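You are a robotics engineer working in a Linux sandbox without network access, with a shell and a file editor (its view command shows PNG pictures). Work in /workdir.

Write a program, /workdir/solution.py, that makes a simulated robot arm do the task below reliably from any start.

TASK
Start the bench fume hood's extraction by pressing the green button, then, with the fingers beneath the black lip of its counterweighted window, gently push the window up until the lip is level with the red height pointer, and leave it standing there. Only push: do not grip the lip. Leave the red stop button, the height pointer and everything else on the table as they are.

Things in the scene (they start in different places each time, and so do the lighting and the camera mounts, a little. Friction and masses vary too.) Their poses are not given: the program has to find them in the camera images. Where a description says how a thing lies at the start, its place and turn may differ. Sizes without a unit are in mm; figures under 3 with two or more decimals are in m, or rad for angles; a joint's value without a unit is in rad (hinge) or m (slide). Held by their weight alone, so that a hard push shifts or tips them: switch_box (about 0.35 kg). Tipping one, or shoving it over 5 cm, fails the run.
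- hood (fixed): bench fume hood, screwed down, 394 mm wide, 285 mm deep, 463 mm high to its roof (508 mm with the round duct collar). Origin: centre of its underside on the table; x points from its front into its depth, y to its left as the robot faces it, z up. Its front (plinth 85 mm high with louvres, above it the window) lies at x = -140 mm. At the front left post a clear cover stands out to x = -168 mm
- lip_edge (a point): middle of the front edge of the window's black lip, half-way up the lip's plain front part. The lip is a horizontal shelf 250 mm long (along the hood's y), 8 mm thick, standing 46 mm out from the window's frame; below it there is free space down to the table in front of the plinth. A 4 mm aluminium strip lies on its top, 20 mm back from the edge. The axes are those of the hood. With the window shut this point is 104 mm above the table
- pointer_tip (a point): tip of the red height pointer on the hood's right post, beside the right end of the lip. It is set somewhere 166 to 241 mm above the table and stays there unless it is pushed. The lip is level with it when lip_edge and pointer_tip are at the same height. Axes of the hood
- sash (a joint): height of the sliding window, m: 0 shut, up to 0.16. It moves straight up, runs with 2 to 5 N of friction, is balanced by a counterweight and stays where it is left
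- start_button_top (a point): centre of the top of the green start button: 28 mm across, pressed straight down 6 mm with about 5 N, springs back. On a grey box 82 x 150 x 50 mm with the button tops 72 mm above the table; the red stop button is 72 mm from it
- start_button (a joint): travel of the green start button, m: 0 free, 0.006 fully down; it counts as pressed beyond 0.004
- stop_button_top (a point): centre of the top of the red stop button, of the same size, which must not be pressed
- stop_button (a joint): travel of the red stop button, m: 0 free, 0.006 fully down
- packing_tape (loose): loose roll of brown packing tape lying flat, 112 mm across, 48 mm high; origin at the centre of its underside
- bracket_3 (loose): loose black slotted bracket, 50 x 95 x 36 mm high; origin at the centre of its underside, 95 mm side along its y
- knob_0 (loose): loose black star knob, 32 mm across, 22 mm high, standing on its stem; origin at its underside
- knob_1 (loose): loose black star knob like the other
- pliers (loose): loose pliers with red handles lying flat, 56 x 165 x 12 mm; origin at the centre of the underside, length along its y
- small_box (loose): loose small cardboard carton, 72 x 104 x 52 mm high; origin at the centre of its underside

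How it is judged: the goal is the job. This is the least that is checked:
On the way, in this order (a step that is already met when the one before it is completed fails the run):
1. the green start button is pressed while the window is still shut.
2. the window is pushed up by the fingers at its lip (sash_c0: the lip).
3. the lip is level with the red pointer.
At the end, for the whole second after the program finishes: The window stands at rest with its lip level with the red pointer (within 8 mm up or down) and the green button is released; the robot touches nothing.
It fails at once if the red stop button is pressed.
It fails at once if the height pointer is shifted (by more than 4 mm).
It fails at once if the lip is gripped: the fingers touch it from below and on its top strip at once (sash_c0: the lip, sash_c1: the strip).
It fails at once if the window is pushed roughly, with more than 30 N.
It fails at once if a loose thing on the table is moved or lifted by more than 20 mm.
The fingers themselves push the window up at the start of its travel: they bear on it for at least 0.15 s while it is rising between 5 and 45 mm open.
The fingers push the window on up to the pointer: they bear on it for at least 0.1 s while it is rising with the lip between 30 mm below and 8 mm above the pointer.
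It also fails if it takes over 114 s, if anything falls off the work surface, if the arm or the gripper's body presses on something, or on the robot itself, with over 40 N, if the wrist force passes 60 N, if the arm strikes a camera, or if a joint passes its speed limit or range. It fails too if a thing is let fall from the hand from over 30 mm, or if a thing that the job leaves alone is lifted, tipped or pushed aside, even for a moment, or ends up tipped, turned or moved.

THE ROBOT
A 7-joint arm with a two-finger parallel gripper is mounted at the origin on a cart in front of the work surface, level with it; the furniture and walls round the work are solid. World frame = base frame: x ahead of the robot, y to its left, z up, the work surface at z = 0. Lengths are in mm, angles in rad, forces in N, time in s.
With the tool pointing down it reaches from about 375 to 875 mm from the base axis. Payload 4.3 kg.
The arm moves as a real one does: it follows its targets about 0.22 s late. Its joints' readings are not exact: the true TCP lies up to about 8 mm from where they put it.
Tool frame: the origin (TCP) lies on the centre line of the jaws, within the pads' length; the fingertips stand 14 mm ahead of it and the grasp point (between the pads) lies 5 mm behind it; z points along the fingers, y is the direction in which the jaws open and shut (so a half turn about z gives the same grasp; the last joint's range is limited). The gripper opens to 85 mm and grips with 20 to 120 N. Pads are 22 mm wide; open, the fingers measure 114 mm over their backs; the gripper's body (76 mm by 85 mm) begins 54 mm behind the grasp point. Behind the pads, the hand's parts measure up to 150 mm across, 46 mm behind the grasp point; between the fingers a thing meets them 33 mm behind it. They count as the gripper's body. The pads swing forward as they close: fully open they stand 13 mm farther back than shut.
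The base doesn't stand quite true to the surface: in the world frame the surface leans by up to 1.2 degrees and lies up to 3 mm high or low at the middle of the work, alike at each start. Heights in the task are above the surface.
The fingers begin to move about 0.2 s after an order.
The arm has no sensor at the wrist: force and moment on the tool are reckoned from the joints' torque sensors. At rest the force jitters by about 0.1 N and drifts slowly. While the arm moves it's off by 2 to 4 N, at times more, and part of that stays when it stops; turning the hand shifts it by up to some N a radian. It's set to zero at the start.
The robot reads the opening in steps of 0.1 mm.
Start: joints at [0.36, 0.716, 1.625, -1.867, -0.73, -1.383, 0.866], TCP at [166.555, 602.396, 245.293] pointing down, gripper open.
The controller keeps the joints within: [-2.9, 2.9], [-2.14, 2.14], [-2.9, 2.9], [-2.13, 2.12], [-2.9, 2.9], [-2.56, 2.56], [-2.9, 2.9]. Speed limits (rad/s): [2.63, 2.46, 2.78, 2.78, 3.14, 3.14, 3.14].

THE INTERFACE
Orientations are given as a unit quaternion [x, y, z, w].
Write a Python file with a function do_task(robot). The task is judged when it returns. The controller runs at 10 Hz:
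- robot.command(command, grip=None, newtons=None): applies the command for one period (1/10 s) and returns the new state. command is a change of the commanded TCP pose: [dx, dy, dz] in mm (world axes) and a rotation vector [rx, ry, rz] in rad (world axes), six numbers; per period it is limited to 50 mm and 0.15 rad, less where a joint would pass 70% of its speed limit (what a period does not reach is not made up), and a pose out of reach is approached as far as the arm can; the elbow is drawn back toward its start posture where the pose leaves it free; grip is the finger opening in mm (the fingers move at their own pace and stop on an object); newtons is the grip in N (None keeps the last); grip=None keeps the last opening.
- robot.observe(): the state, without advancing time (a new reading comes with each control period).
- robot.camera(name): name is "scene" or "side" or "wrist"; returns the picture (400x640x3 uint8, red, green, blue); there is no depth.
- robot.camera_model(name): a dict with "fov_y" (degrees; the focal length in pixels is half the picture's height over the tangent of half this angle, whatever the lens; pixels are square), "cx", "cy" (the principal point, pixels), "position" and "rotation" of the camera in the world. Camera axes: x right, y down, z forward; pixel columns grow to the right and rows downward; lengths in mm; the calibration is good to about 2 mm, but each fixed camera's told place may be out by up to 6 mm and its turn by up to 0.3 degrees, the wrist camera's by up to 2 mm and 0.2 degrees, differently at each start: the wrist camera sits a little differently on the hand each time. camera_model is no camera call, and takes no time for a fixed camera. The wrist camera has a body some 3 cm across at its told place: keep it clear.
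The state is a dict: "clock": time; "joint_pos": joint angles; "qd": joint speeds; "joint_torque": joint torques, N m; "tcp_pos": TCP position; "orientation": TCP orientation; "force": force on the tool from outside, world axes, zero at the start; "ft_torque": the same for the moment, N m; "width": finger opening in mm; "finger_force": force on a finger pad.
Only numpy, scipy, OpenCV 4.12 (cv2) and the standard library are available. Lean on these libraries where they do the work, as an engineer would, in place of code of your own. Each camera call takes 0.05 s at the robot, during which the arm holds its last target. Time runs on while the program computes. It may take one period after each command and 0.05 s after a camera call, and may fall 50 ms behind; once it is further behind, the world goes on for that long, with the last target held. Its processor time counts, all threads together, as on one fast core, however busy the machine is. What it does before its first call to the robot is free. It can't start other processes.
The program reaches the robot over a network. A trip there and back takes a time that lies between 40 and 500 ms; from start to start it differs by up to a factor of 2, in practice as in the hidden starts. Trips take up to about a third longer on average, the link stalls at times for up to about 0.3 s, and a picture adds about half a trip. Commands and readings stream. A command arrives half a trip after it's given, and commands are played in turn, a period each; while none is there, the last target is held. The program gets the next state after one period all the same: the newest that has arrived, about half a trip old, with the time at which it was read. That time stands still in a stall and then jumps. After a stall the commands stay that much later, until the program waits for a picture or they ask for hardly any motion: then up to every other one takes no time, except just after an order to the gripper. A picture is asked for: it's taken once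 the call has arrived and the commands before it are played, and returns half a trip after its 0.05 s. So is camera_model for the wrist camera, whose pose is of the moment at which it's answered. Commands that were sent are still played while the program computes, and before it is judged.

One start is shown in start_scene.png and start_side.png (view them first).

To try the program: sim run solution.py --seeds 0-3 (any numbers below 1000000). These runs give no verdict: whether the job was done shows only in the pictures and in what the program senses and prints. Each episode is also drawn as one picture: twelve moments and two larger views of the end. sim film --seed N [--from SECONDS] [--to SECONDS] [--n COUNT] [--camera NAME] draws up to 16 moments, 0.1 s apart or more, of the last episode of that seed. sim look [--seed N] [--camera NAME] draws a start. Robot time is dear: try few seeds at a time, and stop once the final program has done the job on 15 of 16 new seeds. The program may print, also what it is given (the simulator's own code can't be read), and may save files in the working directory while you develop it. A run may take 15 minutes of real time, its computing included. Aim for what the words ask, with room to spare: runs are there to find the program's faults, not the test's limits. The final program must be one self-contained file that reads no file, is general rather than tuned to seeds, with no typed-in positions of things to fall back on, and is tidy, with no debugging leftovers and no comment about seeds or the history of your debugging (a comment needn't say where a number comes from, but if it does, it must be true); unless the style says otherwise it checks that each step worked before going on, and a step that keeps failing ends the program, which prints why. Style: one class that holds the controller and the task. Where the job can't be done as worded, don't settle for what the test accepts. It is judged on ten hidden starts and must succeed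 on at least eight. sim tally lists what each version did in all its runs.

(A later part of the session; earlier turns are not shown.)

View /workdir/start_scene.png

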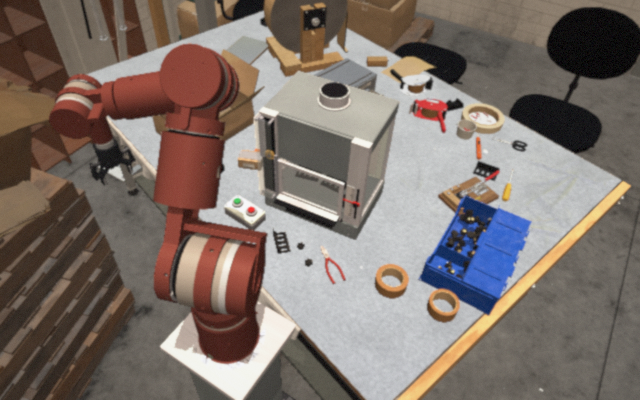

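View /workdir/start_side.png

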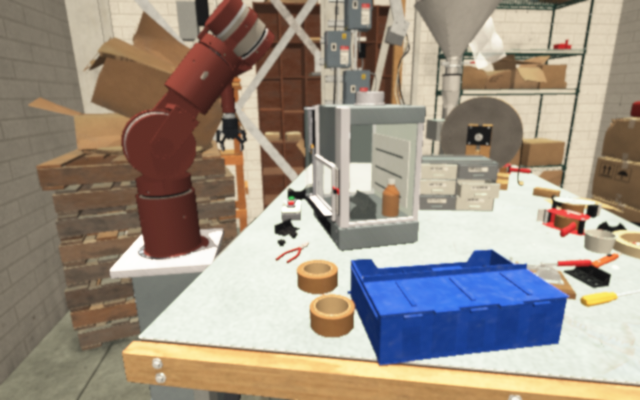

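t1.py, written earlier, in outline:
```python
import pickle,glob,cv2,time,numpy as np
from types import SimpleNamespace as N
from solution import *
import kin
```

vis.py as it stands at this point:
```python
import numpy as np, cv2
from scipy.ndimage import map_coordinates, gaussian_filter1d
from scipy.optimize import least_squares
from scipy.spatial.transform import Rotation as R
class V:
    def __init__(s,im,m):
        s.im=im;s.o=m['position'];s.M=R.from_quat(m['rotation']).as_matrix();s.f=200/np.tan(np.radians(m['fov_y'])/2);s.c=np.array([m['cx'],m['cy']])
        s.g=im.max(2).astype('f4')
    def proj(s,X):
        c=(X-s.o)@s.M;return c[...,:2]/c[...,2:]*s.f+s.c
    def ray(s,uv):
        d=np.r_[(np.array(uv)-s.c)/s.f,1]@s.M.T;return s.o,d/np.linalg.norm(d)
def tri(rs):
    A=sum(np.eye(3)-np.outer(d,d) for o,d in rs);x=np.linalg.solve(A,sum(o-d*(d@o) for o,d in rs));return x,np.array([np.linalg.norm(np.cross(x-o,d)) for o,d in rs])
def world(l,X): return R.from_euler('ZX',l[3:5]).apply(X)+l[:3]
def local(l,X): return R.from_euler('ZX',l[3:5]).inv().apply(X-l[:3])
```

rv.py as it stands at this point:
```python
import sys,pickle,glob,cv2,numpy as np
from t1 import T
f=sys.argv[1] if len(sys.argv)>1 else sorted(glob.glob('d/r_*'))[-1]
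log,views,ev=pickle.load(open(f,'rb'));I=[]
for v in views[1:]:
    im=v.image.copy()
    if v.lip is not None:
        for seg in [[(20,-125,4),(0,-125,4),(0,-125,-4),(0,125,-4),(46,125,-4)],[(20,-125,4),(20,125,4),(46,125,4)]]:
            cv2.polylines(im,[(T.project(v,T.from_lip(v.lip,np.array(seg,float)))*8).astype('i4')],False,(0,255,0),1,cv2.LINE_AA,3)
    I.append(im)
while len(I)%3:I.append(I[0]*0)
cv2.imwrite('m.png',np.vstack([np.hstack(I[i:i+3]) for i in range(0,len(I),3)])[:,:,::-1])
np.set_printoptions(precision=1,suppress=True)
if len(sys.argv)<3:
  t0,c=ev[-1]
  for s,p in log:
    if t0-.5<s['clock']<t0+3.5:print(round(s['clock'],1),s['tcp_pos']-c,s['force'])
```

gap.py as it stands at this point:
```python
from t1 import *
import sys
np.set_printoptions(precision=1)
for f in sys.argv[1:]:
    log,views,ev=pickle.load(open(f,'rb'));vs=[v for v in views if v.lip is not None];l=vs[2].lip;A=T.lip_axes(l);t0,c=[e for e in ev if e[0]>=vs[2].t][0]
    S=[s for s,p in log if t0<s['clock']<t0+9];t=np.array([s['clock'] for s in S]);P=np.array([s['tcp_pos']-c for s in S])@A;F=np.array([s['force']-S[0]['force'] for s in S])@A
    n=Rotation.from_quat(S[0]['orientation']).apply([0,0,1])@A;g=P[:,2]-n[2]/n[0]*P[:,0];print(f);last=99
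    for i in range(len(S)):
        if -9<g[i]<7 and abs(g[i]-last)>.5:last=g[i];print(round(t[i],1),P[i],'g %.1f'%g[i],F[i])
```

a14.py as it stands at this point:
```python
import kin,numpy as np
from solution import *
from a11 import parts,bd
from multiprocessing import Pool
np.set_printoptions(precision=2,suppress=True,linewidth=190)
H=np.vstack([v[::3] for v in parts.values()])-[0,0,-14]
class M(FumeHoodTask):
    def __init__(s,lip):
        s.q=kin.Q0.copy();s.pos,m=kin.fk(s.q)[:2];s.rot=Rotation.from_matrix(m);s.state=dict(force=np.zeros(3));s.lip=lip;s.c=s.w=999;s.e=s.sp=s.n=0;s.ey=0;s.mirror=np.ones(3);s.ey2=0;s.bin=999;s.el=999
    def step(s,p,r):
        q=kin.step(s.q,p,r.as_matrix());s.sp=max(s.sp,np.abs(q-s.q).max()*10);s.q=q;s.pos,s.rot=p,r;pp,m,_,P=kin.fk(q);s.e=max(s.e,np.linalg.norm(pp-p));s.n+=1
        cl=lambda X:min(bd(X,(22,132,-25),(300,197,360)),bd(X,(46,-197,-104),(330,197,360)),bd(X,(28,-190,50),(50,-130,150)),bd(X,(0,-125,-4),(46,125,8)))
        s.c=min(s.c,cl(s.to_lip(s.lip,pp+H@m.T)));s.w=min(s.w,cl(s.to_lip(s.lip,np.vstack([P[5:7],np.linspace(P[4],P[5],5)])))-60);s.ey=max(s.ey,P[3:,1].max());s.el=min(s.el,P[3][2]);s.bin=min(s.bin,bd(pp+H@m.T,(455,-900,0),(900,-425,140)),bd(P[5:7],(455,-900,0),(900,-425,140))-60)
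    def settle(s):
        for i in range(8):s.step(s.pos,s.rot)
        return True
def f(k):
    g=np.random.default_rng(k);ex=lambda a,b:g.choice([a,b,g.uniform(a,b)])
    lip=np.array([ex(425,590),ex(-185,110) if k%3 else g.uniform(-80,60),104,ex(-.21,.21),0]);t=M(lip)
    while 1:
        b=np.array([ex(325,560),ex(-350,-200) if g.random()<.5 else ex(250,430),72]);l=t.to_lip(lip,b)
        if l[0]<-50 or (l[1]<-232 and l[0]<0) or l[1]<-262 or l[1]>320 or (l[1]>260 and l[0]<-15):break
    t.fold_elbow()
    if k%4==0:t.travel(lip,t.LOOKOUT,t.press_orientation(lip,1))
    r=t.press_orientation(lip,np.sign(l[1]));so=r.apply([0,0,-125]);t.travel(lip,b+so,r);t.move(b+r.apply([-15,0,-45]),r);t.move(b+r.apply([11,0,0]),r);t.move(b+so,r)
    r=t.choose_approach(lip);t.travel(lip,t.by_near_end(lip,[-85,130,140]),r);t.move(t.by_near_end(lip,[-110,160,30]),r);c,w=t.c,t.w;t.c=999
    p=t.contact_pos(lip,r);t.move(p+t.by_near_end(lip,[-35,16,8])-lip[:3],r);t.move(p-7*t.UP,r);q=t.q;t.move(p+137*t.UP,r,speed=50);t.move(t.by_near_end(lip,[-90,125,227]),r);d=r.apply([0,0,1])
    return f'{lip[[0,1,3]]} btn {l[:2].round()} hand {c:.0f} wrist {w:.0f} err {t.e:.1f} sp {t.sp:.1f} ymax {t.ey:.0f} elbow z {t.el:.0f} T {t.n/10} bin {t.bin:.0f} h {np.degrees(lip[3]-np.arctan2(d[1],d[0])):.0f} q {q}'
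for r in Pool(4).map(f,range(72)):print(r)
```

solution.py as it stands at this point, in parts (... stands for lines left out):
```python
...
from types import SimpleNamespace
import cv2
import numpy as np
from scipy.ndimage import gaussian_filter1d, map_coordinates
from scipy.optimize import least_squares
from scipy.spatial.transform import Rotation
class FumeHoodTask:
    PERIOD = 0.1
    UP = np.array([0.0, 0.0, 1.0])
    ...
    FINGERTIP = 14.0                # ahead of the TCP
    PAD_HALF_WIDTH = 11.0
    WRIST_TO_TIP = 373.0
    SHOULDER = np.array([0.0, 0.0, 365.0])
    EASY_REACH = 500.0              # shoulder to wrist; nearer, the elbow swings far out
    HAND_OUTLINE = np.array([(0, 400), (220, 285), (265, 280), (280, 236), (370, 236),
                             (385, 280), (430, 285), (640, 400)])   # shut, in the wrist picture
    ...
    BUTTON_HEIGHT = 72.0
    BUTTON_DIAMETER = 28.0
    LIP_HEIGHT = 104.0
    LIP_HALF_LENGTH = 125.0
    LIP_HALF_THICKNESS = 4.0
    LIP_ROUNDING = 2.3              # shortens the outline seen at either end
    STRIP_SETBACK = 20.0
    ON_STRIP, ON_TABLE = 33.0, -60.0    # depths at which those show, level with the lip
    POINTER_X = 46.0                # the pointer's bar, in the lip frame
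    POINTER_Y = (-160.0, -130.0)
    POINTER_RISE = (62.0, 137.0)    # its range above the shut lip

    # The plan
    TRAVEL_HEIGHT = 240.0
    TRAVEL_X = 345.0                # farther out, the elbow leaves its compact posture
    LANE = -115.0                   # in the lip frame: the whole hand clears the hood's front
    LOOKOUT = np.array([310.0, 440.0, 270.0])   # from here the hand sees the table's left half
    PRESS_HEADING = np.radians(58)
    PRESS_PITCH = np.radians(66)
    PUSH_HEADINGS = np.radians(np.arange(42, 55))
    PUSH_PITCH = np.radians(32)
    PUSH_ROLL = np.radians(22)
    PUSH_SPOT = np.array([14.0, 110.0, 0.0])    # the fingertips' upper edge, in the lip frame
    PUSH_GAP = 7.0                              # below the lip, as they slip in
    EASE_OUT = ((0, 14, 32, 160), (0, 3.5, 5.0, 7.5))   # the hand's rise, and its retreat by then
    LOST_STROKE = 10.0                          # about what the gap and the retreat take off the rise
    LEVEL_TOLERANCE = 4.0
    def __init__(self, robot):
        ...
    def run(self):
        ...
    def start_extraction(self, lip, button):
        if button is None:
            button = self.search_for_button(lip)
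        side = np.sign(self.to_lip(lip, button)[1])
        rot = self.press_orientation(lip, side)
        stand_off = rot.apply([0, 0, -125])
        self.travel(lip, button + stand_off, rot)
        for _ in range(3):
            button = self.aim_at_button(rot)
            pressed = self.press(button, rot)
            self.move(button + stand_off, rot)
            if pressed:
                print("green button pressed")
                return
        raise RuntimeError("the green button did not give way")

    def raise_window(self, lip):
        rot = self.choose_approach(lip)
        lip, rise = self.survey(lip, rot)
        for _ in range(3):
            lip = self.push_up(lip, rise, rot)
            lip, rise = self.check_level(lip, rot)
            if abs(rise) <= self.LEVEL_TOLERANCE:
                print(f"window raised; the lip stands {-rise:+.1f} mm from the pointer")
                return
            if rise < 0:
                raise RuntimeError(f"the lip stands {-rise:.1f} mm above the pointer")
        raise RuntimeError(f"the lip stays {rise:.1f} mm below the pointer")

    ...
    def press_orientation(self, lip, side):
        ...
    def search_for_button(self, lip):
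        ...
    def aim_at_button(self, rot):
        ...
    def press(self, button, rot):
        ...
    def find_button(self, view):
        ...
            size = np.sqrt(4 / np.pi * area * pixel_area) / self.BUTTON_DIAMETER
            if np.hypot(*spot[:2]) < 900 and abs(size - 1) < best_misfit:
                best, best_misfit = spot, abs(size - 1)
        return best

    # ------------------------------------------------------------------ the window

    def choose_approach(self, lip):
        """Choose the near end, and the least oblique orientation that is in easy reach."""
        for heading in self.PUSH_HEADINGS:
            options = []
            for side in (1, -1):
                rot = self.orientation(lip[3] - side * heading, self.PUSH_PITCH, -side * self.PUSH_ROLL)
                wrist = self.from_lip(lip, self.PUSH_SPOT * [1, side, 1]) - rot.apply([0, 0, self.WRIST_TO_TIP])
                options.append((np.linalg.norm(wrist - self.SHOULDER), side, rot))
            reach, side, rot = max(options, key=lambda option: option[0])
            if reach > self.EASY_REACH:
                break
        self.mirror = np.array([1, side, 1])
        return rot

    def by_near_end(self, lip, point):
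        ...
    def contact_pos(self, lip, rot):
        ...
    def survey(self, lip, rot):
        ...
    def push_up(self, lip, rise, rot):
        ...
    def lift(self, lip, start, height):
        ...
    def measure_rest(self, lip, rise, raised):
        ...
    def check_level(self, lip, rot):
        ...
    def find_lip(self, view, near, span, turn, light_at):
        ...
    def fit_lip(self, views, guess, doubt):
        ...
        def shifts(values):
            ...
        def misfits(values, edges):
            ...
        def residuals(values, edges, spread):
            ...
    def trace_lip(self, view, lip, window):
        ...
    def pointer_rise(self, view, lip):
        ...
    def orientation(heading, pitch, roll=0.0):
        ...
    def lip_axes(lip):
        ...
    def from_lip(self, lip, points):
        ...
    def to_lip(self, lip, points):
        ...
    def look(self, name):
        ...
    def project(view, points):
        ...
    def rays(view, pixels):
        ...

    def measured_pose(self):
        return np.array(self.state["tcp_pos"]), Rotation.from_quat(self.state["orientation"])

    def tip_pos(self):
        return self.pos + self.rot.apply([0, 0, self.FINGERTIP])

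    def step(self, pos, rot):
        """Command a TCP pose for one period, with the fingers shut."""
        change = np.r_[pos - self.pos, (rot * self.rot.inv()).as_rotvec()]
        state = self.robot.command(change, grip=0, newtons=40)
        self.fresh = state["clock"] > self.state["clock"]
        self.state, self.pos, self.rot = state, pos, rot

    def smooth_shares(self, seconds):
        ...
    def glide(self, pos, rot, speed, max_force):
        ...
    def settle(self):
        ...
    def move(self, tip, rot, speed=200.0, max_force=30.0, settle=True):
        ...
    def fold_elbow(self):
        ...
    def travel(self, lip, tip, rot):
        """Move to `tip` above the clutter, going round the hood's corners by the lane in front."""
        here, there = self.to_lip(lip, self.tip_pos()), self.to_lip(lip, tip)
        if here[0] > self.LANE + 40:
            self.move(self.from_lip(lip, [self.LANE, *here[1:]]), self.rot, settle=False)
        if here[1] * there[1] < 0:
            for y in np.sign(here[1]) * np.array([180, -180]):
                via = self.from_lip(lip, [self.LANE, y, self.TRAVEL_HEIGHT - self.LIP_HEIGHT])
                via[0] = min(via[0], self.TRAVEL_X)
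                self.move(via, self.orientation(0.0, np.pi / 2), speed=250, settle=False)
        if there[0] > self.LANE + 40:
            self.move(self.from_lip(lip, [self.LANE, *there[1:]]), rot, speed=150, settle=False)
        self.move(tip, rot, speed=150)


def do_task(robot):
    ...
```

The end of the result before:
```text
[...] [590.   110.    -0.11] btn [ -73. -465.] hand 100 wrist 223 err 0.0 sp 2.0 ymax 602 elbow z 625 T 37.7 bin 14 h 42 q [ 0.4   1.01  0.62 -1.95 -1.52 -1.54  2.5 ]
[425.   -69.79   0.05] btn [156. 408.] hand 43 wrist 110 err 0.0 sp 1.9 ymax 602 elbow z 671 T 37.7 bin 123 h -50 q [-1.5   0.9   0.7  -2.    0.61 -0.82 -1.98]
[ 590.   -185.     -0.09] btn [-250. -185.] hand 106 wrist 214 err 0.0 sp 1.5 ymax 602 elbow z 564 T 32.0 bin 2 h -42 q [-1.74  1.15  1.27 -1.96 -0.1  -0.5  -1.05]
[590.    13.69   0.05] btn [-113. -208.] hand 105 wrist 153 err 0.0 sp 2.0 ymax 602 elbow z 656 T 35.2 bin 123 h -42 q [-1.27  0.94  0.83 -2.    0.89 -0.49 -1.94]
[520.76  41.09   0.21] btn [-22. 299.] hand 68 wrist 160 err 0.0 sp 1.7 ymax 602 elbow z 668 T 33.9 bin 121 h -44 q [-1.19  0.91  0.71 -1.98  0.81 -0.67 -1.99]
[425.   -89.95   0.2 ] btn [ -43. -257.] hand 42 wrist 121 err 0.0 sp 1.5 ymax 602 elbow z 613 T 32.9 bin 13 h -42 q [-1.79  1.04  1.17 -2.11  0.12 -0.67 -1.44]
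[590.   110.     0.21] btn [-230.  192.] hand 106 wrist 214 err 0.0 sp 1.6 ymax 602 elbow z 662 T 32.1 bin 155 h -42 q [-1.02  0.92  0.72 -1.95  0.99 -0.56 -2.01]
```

```bash
cd /workdir; python3 - <<'E'
s=open('solution.py').read()
def between(a,b,new):
    global s
    i=s.index(a);j=s.index(b,i);s=s[:i]+new+s[j:]
between("        if here[1] * there[1] < 0:","        if there[0] >","""        side = np.sign(self.wrist_pos(self.tip_pos(), self.rot)[1])
        if side != np.sign(self.wrist_pos(tip, rot)[1]):
            lane = self.from_lip(lip, [(self.LANE, y, 0) for y in (-self.LIP_HALF_LENGTH, self.LIP_HALF_LENGTH)])
            for y in (170 * side, -170 * side):
                via = np.array([min(self.TRAVEL_X, *lane[:, 0]), y, self.TRAVEL_HEIGHT])
                self.move(via, self.orientation(0.0, np.pi / 2), speed=220, settle=False)
""")
s=s.replace("wrist = self.from_lip(lip, self.PUSH_SPOT * [1, side, 1]) - rot.apply([0, 0, self.WRIST_TO_TIP])","wrist = self.wrist_pos(self.from_lip(lip, self.PUSH_SPOT * [1, side, 1]), rot)")
s=s.replace("    def step(self","    def wrist_pos(self, tip, rot):\n        return tip - rot.apply([0, 0, self.WRIST_TO_TIP])\n\n    def step(self")
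s=s.replace("TRAVEL_HEIGHT = 240.0","TRAVEL_HEIGHT = 260.0")
open('solution.py','w').write(s)
E
cat > a15.py <<'E'
from t1 import *
from vis import tri
L,P=pickle.load(open(sorted(glob.glob('d/g_*'))[-1],'rb'));W={i:V(P[i][1],P[i][2]) for i in range(len(P))}
r=lambda v,p:(v.origin,T.rays(v,np.array(p,float)))
print(tri([r(W[7],(517.5,120.6)),r(W[8],(512.5,132.6))]))
v=pickle.load(open('d/r_1799223211209.pkl','rb'))[1]
print(tri([r(v[1],(443,283)),r(v[2],(486,328))]))
im=W[10].image.copy()
for z in (0,140):
  cv2.polylines(im,[T.project(W[10],np.array([(455,-425,z),(900,-425,z),(900,-750,z),(455,-750,z)])).astype('i4')],True,(0,255,0),1)
cv2.imwrite('m.png',np.hstack([cv2.resize(im[130:340,380:580],None,fx=3,fy=3),cv2.copyMakeBorder(v[1].image,0,230,0,0,0)])[...,::-1])
E
python3 a15.py
```

View /workdir/m.png

```text
(array([ 535.21, -736.16,   86.14]), array([1.14, 1.14]))
(array([ 526.67, -425.38,   10.56]), array([0.65, 0.65]))
```

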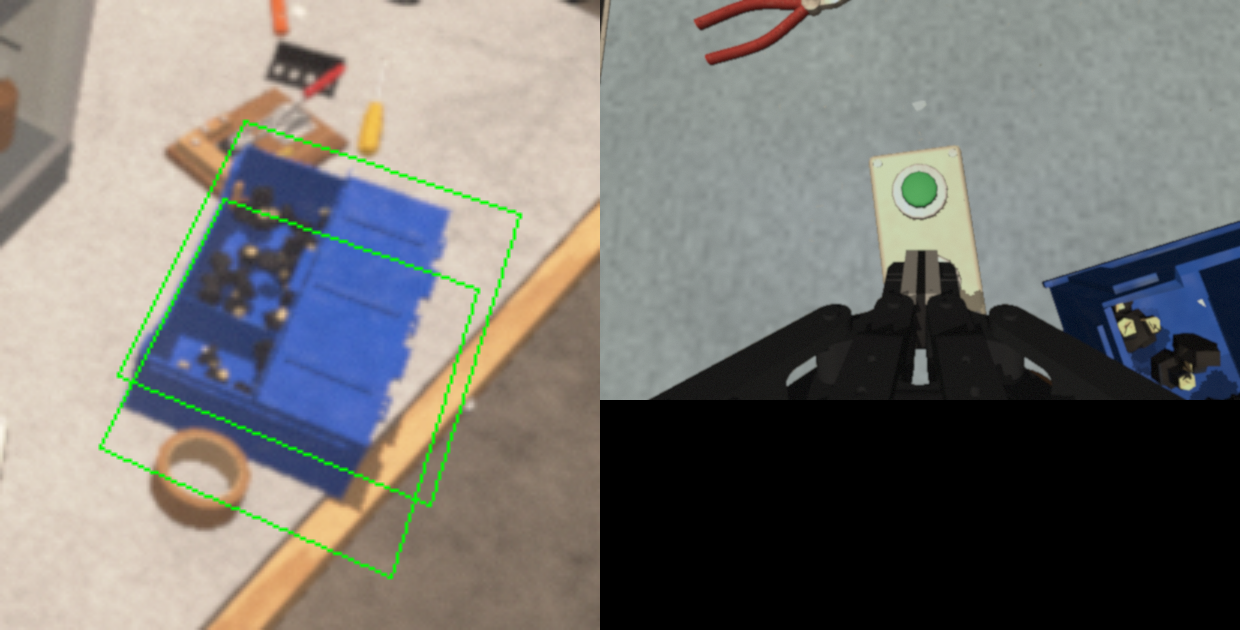

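```bash
cd /workdir; python3 - <<'E'
s=open('a14.py').read()
s=s.replace("(455,-900,0),(900,-425,140)","(515,-900,0),(900,-420,125)")
i=s.index("    g=np.random");j=s.index("    t.fold_elbow()")
s=s[:i]+"""    from t1 import V,T,pickle,glob
    fn=(sorted(glob.glob('d/s_*'))+sorted(glob.glob('d/old/s_*')))[k];v=V(*pickle.load(open(fn,'rb'))['scene'])
    lip=T.find_lip(v,np.array([600,0,104,0,0.]),260,np.radians(24),(33,-60));t=M(lip);b=T.find_button(v);k=0 if b is None else 1
    if b is None:b=np.array([410,420,72.])
    l=t.to_lip(lip,b)
"""+s[j:].replace("range(72)","range(64)").replace(" q {q}","")
open('a15b.py','w').write(s)
s=open('a14.py').read().replace("(455,-900,0),(900,-425,140)","(515,-900,0),(900,-420,125)").replace(" q {q}","");open('a14.py','w').write(s)
E
OMP_NUM_THREADS=1 python3 a15b.py; echo; OMP_NUM_THREADS=1 python3 a14.py | awk '{for(i=1;i<=NF;i++){if(($i=="err"&&$(i+1)>1)||($i=="sp"&&$(i+1)>2.5)||(($i=="hand"||$i=="bin"||$i=="wrist")&&$(i+1)<30)){print;break}}}'
```

```text
[ 460.42 -185.23    0.14] btn [103. 576.] hand 33 wrist 144 err 0.0 sp 1.6 ymax 602 elbow z 578 T 36.8 bin 43 h -42
[ 423.11 -144.28    0.1 ] btn [ 98. 537.] hand 36 wrist 147 err 0.0 sp 1.7 ymax 602 elbow z 645 T 36.8 bin 103 h -42
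[528.63 -19.25  -0.14] btn [-178.  343.] hand 100 wrist 279 err 0.0 sp 1.5 ymax 602 elbow z 589 T 29.4 bin 504 h 45
[512.42  16.35  -0.14] btn [-16. 293.] hand 60 wrist 145 err 0.0 sp 1.7 ymax 602 elbow z 604 T 30.5 bin 539 h 42
[575.09  54.16   0.03] btn [-152.  371.] hand 100 wrist 258 err 0.0 sp 1.5 ymax 602 elbow z 545 T 31.5 bin 579 h 42
[486.31  28.04  -0.1 ] btn [-16. 336.] hand 100 wrist 149 err 0.0 sp 1.6 ymax 602 elbow z 617 T 30.9 bin 552 h 46
[466.4   10.34  -0.07] btn [  37. -306.] hand 62 wrist 121 err 0.0 sp 1.5 ymax 602 elbow z 564 T 38.9 bin 58 h 53
[497.71 -45.2   -0.14] btn [ 46. 355.] hand 100 wrist 130 err 0.0 sp 1.5 ymax 602 elbow z 594 T 32.3 bin 479 h 52
[ 482.02 -117.19    0.03] btn [-96. 445.] hand 59 wrist 165 err 0.0 sp 1.7 ymax 602 elbow z 654 T 32.8 bin 98 h -42
[507.3   90.47  -0.17] btn [-83. 303.] hand 100 wrist 178 err 0.0 sp 1.5 ymax 602 elbow z 651 T 28.9 bin 612 h 42
[535. -95.  -0.] btn [-89. 422.] hand 106 wrist 209 err 0.0 sp 1.8 ymax 602 elbow z 654 T 32.9 bin 101 h -42
[453.46 -73.16   0.03] btn [ 93. 385.] hand 41 wrist 140 err 0.0 sp 1.6 ymax 602 elbow z 671 T 36.7 bin 145 h -47
[484.84 -16.07   0.07] btn [ -43. -331.] hand 55 wrist 165 err 0.0 sp 1.5 ymax 602 elbow z 652 T 33.9 bin 30 h -50
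[508.24 -35.79   0.1 ] btn [-198. -284.] hand 72 wrist 176 err 0.0 sp 1.5 ymax 602 elbow z 658 T 32.4 bin 136 h -42
[548.08 -54.22  -0.03] btn [-62. 340.] hand 106 wrist 218 err 0.0 sp 1.7 ymax 602 elbow z 669 T 33.1 bin 133 h -44
[429.8  -65.55   0.17] btn [ -50. -224.] hand 29 wrist 102 err 0.0 sp 1.5 ymax 602 elbow z 649 T 31.2 bin 87 h -42
[ 547.92 -139.61    0.14] btn [-143. -188.] hand 104 wrist 174 err 0.0 sp 1.5 ymax 602 elbow z 454 T 31.4 bin 38 h -42
[565.02 -87.27   0.03] btn [-188. -195.] hand 106 wrist 211 err 0.0 sp 1.5 ymax 602 elbow z 625 T 31.1 bin 89 h -42
[524.08  67.87   0.07] btn [ -98. -390.] hand 100 wrist 197 err 0.0 sp 1.8 ymax 602 elbow z 521 T 36.7 bin 46 h 48
[580.61  -9.38   0.07] btn [-74. 378.] hand 106 wrist 233 err 0.0 sp 1.9 ymax 602 elbow z 657 T 32.9 bin 139 h -42
[511.93   0.7    0.21] btn [-72. 298.] hand 56 wrist 166 err 0.0 sp 1.6 ymax 602 elbow z 661 T 32.3 bin 148 h -42
[543.64  -2.83   0.17] btn [-96. 309.] hand 93 wrist 193 err 0.0 sp 1.6 ymax 602 elbow z 652 T 32.5 bin 137 h -42
[ 513.95 -131.32    0.07] btn [-121. -135.] hand 84 wrist 135 err 0.0 sp 1.5 ymax 602 elbow z 600 T 30.9 bin 67 h -42
[520.08 -70.81   0.14] btn [ 12. 363.] hand 76 wrist 179 err 0.0 sp 1.6 ymax 602 elbow z 636 T 34.9 bin 105 h -42
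[ 481.55 -117.02   -0.07] btn [ -4. 478.] hand 75 wrist 171 err 0.0 sp 1.8 ymax 602 elbow z 671 T 35.2 bin 108 h -44
[476.74 -34.3   -0.1 ] btn [ -54. -276.] hand 69 wrist 142 err 0.0 sp 1.5 ymax 602 elbow z 532 T 36.2 bin 110 h 54
[449.84 109.97  -0.14] btn [-24. 301.] hand 70 wrist 124 err 0.0 sp 1.5 ymax 605 elbow z 662 T 30.4 bin 634 h 42
[571.98  -8.99   0.14] btn [-290. -254.] hand 106 wrist 219 err 0.0 sp 1.5 ymax 602 elbow z 634 T 32.5 bin 128 h -42
[460.12   5.89  -0.03] btn [-98. 331.] hand 101 wrist 212 err 0.0 sp 1.5 ymax 602 elbow z 581 T 28.9 bin 534 h 54
[513.17  34.14  -0.07] btn [ -95. -371.] hand 100 wrist 183 err 0.0 sp 1.5 ymax 602 elbow z 533 T 36.3 bin 98 h 44
[483.79 -42.    -0.07] btn [-106.  456.] hand 77 wrist 169 err 0.0 sp 1.9 ymax 602 elbow z 676 T 35.8 bin 160 h -54
[501.95  47.66   0.21] btn [ -28. -228.] hand 24 wrist 94 err 0.0 sp 1.5 ymax 602 elbow z 660 T 32.8 bin 148 h -47
[549.06  59.81  -0.03] btn [-88. 296.] hand 100 wrist 203 err 0.0 sp 1.7 ymax 602 elbow z 618 T 28.6 bin 584 h 42
[478.15   7.78  -0.1 ] btn [-111.  403.] hand 100 wrist 213 err 0.0 sp 1.5 ymax 602 elbow z 617 T 32.1 bin 532 h 50
[503.67  49.39  -0.03] btn [  0. 306.] hand 67 wrist 134 err 0.0 sp 1.6 ymax 602 elbow z 608 T 30.8 bin 574 h 46
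[506.14  19.6   -0.07] btn [-98. 320.] hand 100 wrist 214 err 0.0 sp 1.6 ymax 602 elbow z 597 T 28.8 bin 544 h 47
[435.53  63.52  -0.17] btn [ 120. -288.] hand 50 wrist 95 err 0.0 sp 1.7 ymax 602 elbow z 599 T 39.9 bin 98 h 42
[525.99  -3.76   0.1 ] btn [ -20. -275.] hand 54 wrist 124 err 0.0 sp 1.6 ymax 602 elbow z 661 T 33.4 bin 68 h -44
[467.58 -20.63   0.14] btn [  4. 444.] hand 33 wrist 151 err 0.0 sp 1.7 ymax 602 elbow z 670 T 37.4 bin 158 h -47
[443.53 -46.49   0.03] btn [-17. 467.] hand 41 wrist 156 err 0.0 sp 1.9 ymax 602 elbow z 672 T 37.1 bin 164 h -53
[492.41  70.8   -0.03] btn [-79. 269.] hand 83 wrist 189 err 0.0 sp 1.7 ymax 602 elbow z 618 T 28.3 bin 595 h 44
[445.23   9.41  -0.03] btn [ 49. 391.] hand 101 wrist 118 err 0.0 sp 1.5 ymax 602 elbow z 578 T 32.5 bin 538 h 54
[438.19 -20.37  -0.03] btn [ -76. -285.] hand 53 wrist 151 err 0.0 sp 1.5 ymax 602 elbow z 682 T 31.6 bin 144 h -54
[515.3   49.46  -0.17] btn [-168.  347.] hand 100 wrist 251 err 0.0 sp 1.5 ymax 608 elbow z 656 T 31.8 bin 571 h 42
[482.11 -68.51   0.17] btn [111. 428.] hand 32 wrist 150 err 0.0 sp 1.7 ymax 602 elbow z 647 T 36.6 bin 122 h -42
[512.97 -74.25   0.07] btn [ -55. -163.] hand 41 wrist 83 err 0.0 sp 1.5 ymax 602 elbow z 640 T 30.9 bin 102 h -42
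[525.8  -82.48  -0.14] btn [-108. -186.] hand 99 wrist 131 err 0.0 sp 1.5 ymax 602 elbow z 668 T 30.4 bin 125 h -50
[543.58   1.11   0.1 ] btn [-13. 399.] hand 106 wrist 185 err 0.0 sp 1.8 ymax 602 elbow z 667 T 34.7 bin 152 h -43
[529.07  22.23  -0.21] btn [-125. -290.] hand 95 wrist 183 err 0.0 sp 1.7 ymax 602 elbow z 631 T 35.4 bin 190 h 42
[556.15 -21.95   0.17] btn [-119.  381.] hand 106 wrist 201 err 0.0 sp 1.7 ymax 602 elbow z 634 T 32.5 bin 118 h -42
[451.54  67.86   0.03] btn [  45. -354.] hand 46 wrist 159 err 0.0 sp 1.5 ymax 602 elbow z 573 T 39.1 bin 63 h 53
[541.02  57.11  -0.17] btn [-68. 362.] hand 100 wrist 177 err 0.0 sp 1.5 ymax 620 elbow z 654 T 29.5 bin 579 h 42
[502.27  27.39  -0.17] btn [ -96. -308.] hand 75 wrist 167 err 0.0 sp 1.6 ymax 602 elbow z 593 T 35.6 bin 169 h 42
[509.13  19.39  -0.07] btn [ -26. -346.] hand 100 wrist 179 err 0.0 sp 1.5 ymax 602 elbow z 542 T 37.9 bin 48 h 47
[507.61  76.27  -0.03] btn [-97. 173.] hand 76 wrist 156 err 0.0 sp 1.5 ymax 602 elbow z 616 T 27.8 bin 600 h 42
[476.73  23.01  -0.1 ] btn [-38. 245.] hand 36 wrist 156 err 0.0 sp 1.5 ymax 602 elbow z 621 T 29.6 bin 547 h 48
[508.43  33.58   0.14] btn [-112. -344.] hand 70 wrist 176 err 0.0 sp 1.5 ymax 602 elbow z 663 T 32.6 bin 54 h -49
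[479.99  60.79   0.1 ] btn [-32. 365.] hand 101 wrist 167 err 0.0 sp 1.5 ymax 602 elbow z 574 T 32.5 bin 588 h 54
[582.94 -20.83  -0.14] btn [-127. -275.] hand 100 wrist 195 err 0.0 sp 1.5 ymax 602 elbow z 562 T 35.7 bin 109 h 42
[484.03 -24.23  -0.17] btn [ -19. -233.] hand 21 wrist 86 err 0.0 sp 1.6 ymax 602 elbow z 562 T 37.5 bin 125 h 49
[498.45   3.16  -0.14] btn [-49. 359.] hand 98 wrist 178 err 0.0 sp 1.7 ymax 602 elbow z 613 T 29.3 bin 526 h 46
[498.27  41.24   0.14] btn [-20. 262.] hand 33 wrist 159 err 0.0 sp 1.6 ymax 602 elbow z 672 T 34.5 bin 160 h -51
[548.34  15.49  -0.1 ] btn [ -12. -276.] hand 51 wrist 118 err 0.0 sp 1.5 ymax 602 elbow z 544 T 37.6 bin 84 h 42
[470.46 106.11  -0.17] btn [  22. -440.] hand 53 wrist 147 err 0.0 sp 1.6 ymax 602 elbow z 653 T 38.6 bin 82 h 42

[ 425.   -185.      0.21] btn [ -1. 473.] hand 26 wrist 139 err 0.0 sp 1.6 ymax 602 elbow z 543 T 35.1 bin 62 h -42
[425.   -90.98   0.21] btn [ -62. -252.] hand 26 wrist 129 err 0.0 sp 1.9 ymax 602 elbow z 601 T 38.9 bin 60 h -42
[590.   110.     0.21] btn [-125. -444.] hand 106 wrist 242 err 0.0 sp 2.2 ymax 602 elbow z 532 T 34.4 bin 10 h -42
[590.    19.37   0.21] btn [-103. -339.] hand 106 wrist 226 err 0.0 sp 2.1 ymax 602 elbow z 531 T 33.2 bin 23 h -42
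[ 590.   -185.     -0.21] btn [-120.  419.] hand 106 wrist 260 err 0.0 sp 1.7 ymax 602 elbow z 634 T 33.8 bin 26 h -42
[590.   110.    -0.21] btn [  67. -456.] hand 100 wrist 220 err 0.0 sp 1.6 ymax 602 elbow z 604 T 39.6 bin 17 h 42
[479.49   0.46   0.21] btn [168. 403.] hand 28 wrist 82 err 0.0 sp 1.6 ymax 602 elbow z 669 T 41.2 bin 159 h -44
[ 590.   -185.      0.09] btn [-94. 476.] hand 106 wrist 229 err 0.0 sp 1.6 ymax 602 elbow z 419 T 33.2 bin 0 h -42
[463.91 -67.08   0.21] btn [-191. -232.] hand 26 wrist 147 err 0.0 sp 1.5 ymax 602 elbow z 627 T 31.9 bin 128 h -42
[ 590.   -185.      0.21] btn [-279.  -82.] hand 106 wrist 216 err 0.0 sp 1.5 ymax 602 elbow z 343 T 32.1 bin 0 h -42
[425.   -60.98   0.21] btn [  79. -277.] hand 26 wrist 81 err 0.0 sp 2.0 ymax 602 elbow z 524 T 35.8 bin 39 h -42
[ 582.43 -147.84    0.21] btn [-88. 426.] hand 106 wrist 215 err 0.0 sp 1.6 ymax 602 elbow z 399 T 32.7 bin 10 h -42
[ 590.   -185.      0.21] btn [ 61. 432.] hand 106 wrist 214 err 0.0 sp 1.5 ymax 602 elbow z 395 T 36.2 bin 0 h -42
[ 445.22 -185.      0.21] btn [-121.   10.] hand 26 wrist 32 err 93.6 sp 4.4 ymax 602 elbow z 520 T 38.6 bin 45 h -42
[425.   110.     0.21] btn [  36. -478.] hand 59 wrist 167 err 0.0 sp 4.5 ymax 602 elbow z 491 T 46.5 bin 10 h 54
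[426.84 -87.32   0.21] btn [ -3. 473.] hand 26 wrist 147 err 0.0 sp 1.6 ymax 602 elbow z 655 T 34.6 bin 132 h -42
[425.   -68.85   0.21] btn [236. 460.] hand 26 wrist 110 err 0.0 sp 1.6 ymax 602 elbow z 665 T 39.0 bin 148 h -42
[ 590.   -185.     -0.21] btn [-134.  482.] hand 106 wrist 260 err 0.0 sp 1.9 ymax 602 elbow z 634 T 37.6 bin 26 h -42
[537.89  37.77   0.21] btn [ -59. -384.] hand 89 wrist 189 err 0.0 sp 2.3 ymax 602 elbow z 529 T 33.8 bin 10 h -42
[517.41 -52.46   0.  ] btn [  42. -298.] hand 60 wrist 112 err 0.0 sp 1.7 ymax 602 elbow z 573 T 35.1 bin 14 h -46
[ 590.   -185.     -0.09] btn [-250. -185.] hand 106 wrist 248 err 0.0 sp 1.5 ymax 602 elbow z 564 T 32.2 bin 11 h -42
[425.   -89.95   0.2 ] btn [ -43. -257.] hand 27 wrist 120 err 0.0 sp 1.5 ymax 602 elbow z 613 T 33.3 bin 48 h -42
```

```bash
cd /workdir; python3 - <<'E'
s=open('solution.py').read()
a="""        side = np.sign(self.to_lip(lip, button)[1])
        rot = self.press_orientation(lip, side)
"""
assert a in s
s=s.replace(a,"        rot = self.press_orientation(lip, side=np.sign(button[1]))\n")
open('solution.py','w').write(s)
w=open('wrap.txt').read().replace('push_orientation','choose_approach').replace("v.lip=None;","v.lip=None;v.mirror=s.mirror;");open('wrap.txt','w').write(w)
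E
cat solution.py wrap.txt > dev.py; sim run dev.py --seeds 8; sim run dev.py --seeds 103; python3 rv.py $(ls d/r_* | tail -2 | head -1) x; python3 gap.py $(ls d/r_* | tail -2)
```

View /workdir/m.png

```text
seed 8: ran (62.91 s, 0.08 s of it while the program computed)
  peaks (forces smoothed over 0.04 s; joint_speed as a share of its limit): {'wrist_N': 13.81, 'joint_speed': 0.4}
  printed:
     29.0 press [ 441.9 -319.5   72. ] True top by touch 75.8 peak 15.2
     30.1 force [  3.8  -1.9 -16.3] limit 30.0
    green button pressed
     31.8 heading -51.0 [510.   33.8]
     35.6 off [ 1.6 -2.   0.5] True
     36.0 lip [513.7  36.5 102.2] [ 7.  -0.1] moved [ 4.2  2.  -1.8] []
     38.5 off [-1.7  2.2 -0.5] True
     38.9 lip [513.8  34.6 104.9] [ 6.4 -0.9] moved [-0.1 -2.   2.7] [-1.3  0.3  0.3]
     38.9 rise 128.2
     41.6 lip [513.2  35.1 105.6] [ 6.4 -0.9] moved [-0.6  0.5  0.7] []
     44.4 force [-0.1 -0.9  1.5] limit 12
     54.2 lift 125.2 peak [ 0.4  0.4 -5. ] end [ 1.1 -1.6 -4.1] went [ -7.3   0.7 124.9] depth [   6.9 -108.5]
     54.6 lip [512.   36.8 221.4] [ 6.3 -1. ] moved [-1.   1.9  0.7] []
     54.6 rise 13.2
     57.0 lift 12.8 peak [-3.8  2.9 -4.3] end [-1.3  1.9 -3.8] went [ 0.3 -0.6 12.9] depth [   8.2 -109.2]
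     61.5 lip [511.8  36.1 234.3] [ 6.4 -1. ] moved [-0.3 -0.7  0.6] []
     61.5 rise 0.9
    window raised; the lip stands -0.9 mm from the pointer
    d/r_1799224492943.pkl
seed 8 drawn, picture: /workdir/pics/film_90_8.png
1 run
seed 103: ran (70.33 s, 0.48 s of it while the program computed)
  peaks (forces smoothed over 0.04 s; joint_speed as a share of its limit): {'wrist_N': 14.53, 'joint_speed': 0.54}
  printed:
     28.2 press [488.7 418.7  72. ] True top by touch 70.5 peak 13.7
    green button pressed
     31.4 heading -42.0 [ 460.4 -185.2]
     41.8 lip [ 477.  -180.   103.4] [8.7 0. ] moved [ 2.3 -0.7 -0.6] []
     45.2 lip [ 476.5 -180.6  106.2] [ 8.1 -0.8] moved [-0.7 -0.6  2.8] [-0.7 -0.6 -0.3]
     45.2 rise 127.6
     48.6 lip [ 474.5 -180.   106.4] [ 8.1 -0.7] moved [-1.8  0.9  0.2] []
     51.4 force [-1.9 -1.3  2.2] limit 12
     61.2 lift 124.6 peak [-1.5  5.1 -6.5] end [-1.1  4.7 -6.6] went [ -6.6   0.6 124.9] depth [   6.4 -108.5]
     61.5 lip [ 474.  -178.9  219.6] [ 8.1 -0.7] moved [-0.3  1.2 -1.5] []
     61.5 rise 14.0
     63.9 lift 14.2 peak [-0.4  5.8 -6.5] end [ 0.   4.8 -6.1] went [-0.1 -0.6 14.3] depth [   6.7 -108.8]
     68.9 lip [ 473.6 -179.5  234.6] [ 8.1 -0.7] moved [-0.5 -0.5  0.5] []
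     68.9 rise 0.7
    window raised; the lip stands -0.7 mm from the pointer
    d/r_1799224619022.pkl
seed 103 drawn, picture: /workdir/pics/film_91_103.png
1 run
d/r_1799224492943.pkl
44.3 [-3.  -0.9 -5.8] g -8.7 [-0.1  0.3  1.5]
44.4 [-2.  -0.4 -6.3] g -8.2 [0.4 0.6 1.3]
44.7 [-0.   0.5 -7.1] g -7.1 [0.6 0.4 1.2]
45.8 [ 0.5  0.7 -6.9] g -6.5 [-0.   0.5  1.3]
46.0 [ 0.7  0.6 -6.6] g -5.8 [0.2 0.4 1.3]
46.1 [ 1.   0.  -5.8] g -4.8 [0.3 0.5 0.9]
46.2 [ 1.3 -0.6 -5.1] g -3.8 [1.  0.7 0.8]
46.3 [ 1.5 -0.8 -4.1] g -2.7 [ 1.2  0.9 -0.1]
46.4 [ 1.3 -0.5 -3. ] g -1.8 [ 1.5 -0.7 -2.2]
46.8 [-1.6  0.7  1. ] g -0.6 [ 2.   1.4 -2.4]
46.9 [-1.9  0.6  2. ] g 0.2 [ 2.   1.6 -2.6]
47.0 [-2.3  0.5  3.2] g 1.0 [ 1.8  1.4 -2.6]
47.1 [-2.6  0.6  4.4] g 1.9 [ 1.9  1.3 -2.6]
47.2 [-2.9  0.6  5.7] g 2.9 [ 2.2  1.2 -2.5]
47.3 [-3.2  0.6  7.1] g 4.0 [ 2.3  1.2 -2.6]
47.4 [-3.4  0.6  8.5] g 5.3 [ 1.9  1.  -3.1]
47.5 [-3.5  0.6 10. ] g 6.7 [ 1.7  0.9 -3. ]
d/r_1799224619022.pkl
51.2 [-4.6 -1.5 -5. ] g -8.9 [-1.9 -0.4  2.4]
51.4 [-2.5 -0.3 -6. ] g -8.1 [-2.  -1.1  2. ]
52.1 [-1.1  0.8 -7.8] g -8.8 [-1.  -1.1  2. ]
52.4 [-0.4  1.2 -7.5] g -7.8 [-1.  -1.4  1.8]
52.5 [ 0.1  1.3 -6.9] g -6.8 [-0.9 -1.4  1.6]
52.7 [ 0.5  1.7 -6.3] g -5.8 [-0.8 -1.4  1.2]
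52.9 [ 0.2  1.1 -5.4] g -5.2 [ 0.1 -1.5  0.5]
53.3 [-1.2  1.1 -3.3] g -4.3 [ 0.3 -1.8  0.2]
53.5 [-2.   0.6 -1.6] g -3.3 [ 0.6 -1.3 -0.2]
53.6 [-2.5  0.2 -0.7] g -2.7 [ 0.9 -1.2 -0.4]
53.7 [-2.8  0.1  0.3] g -2.0 [ 1.1 -1.  -0.3]
53.8 [-3.   0.3  1.6] g -0.9 [ 0.7 -1.8 -3.8]
53.9 [-3.3  0.5  2.7] g -0.0 [ 1.4 -1.5 -4.3]
54.0 [-3.6  0.6  4.2] g 1.2 [ 1.  -1.1 -4.8]
54.1 [-3.8  0.7  5.6] g 2.5 [ 0.9 -0.8 -4.8]
54.2 [-4.   0.7  6.9] g 3.6 [ 0.7 -0.8 -5.1]
54.3 [-4.2  0.8  8.4] g 4.9 [ 0.9 -0.5 -5.5]
54.4 [-4.4  0.8 10. ] g 6.4 [ 0.2 -0.6 -4.7]
```

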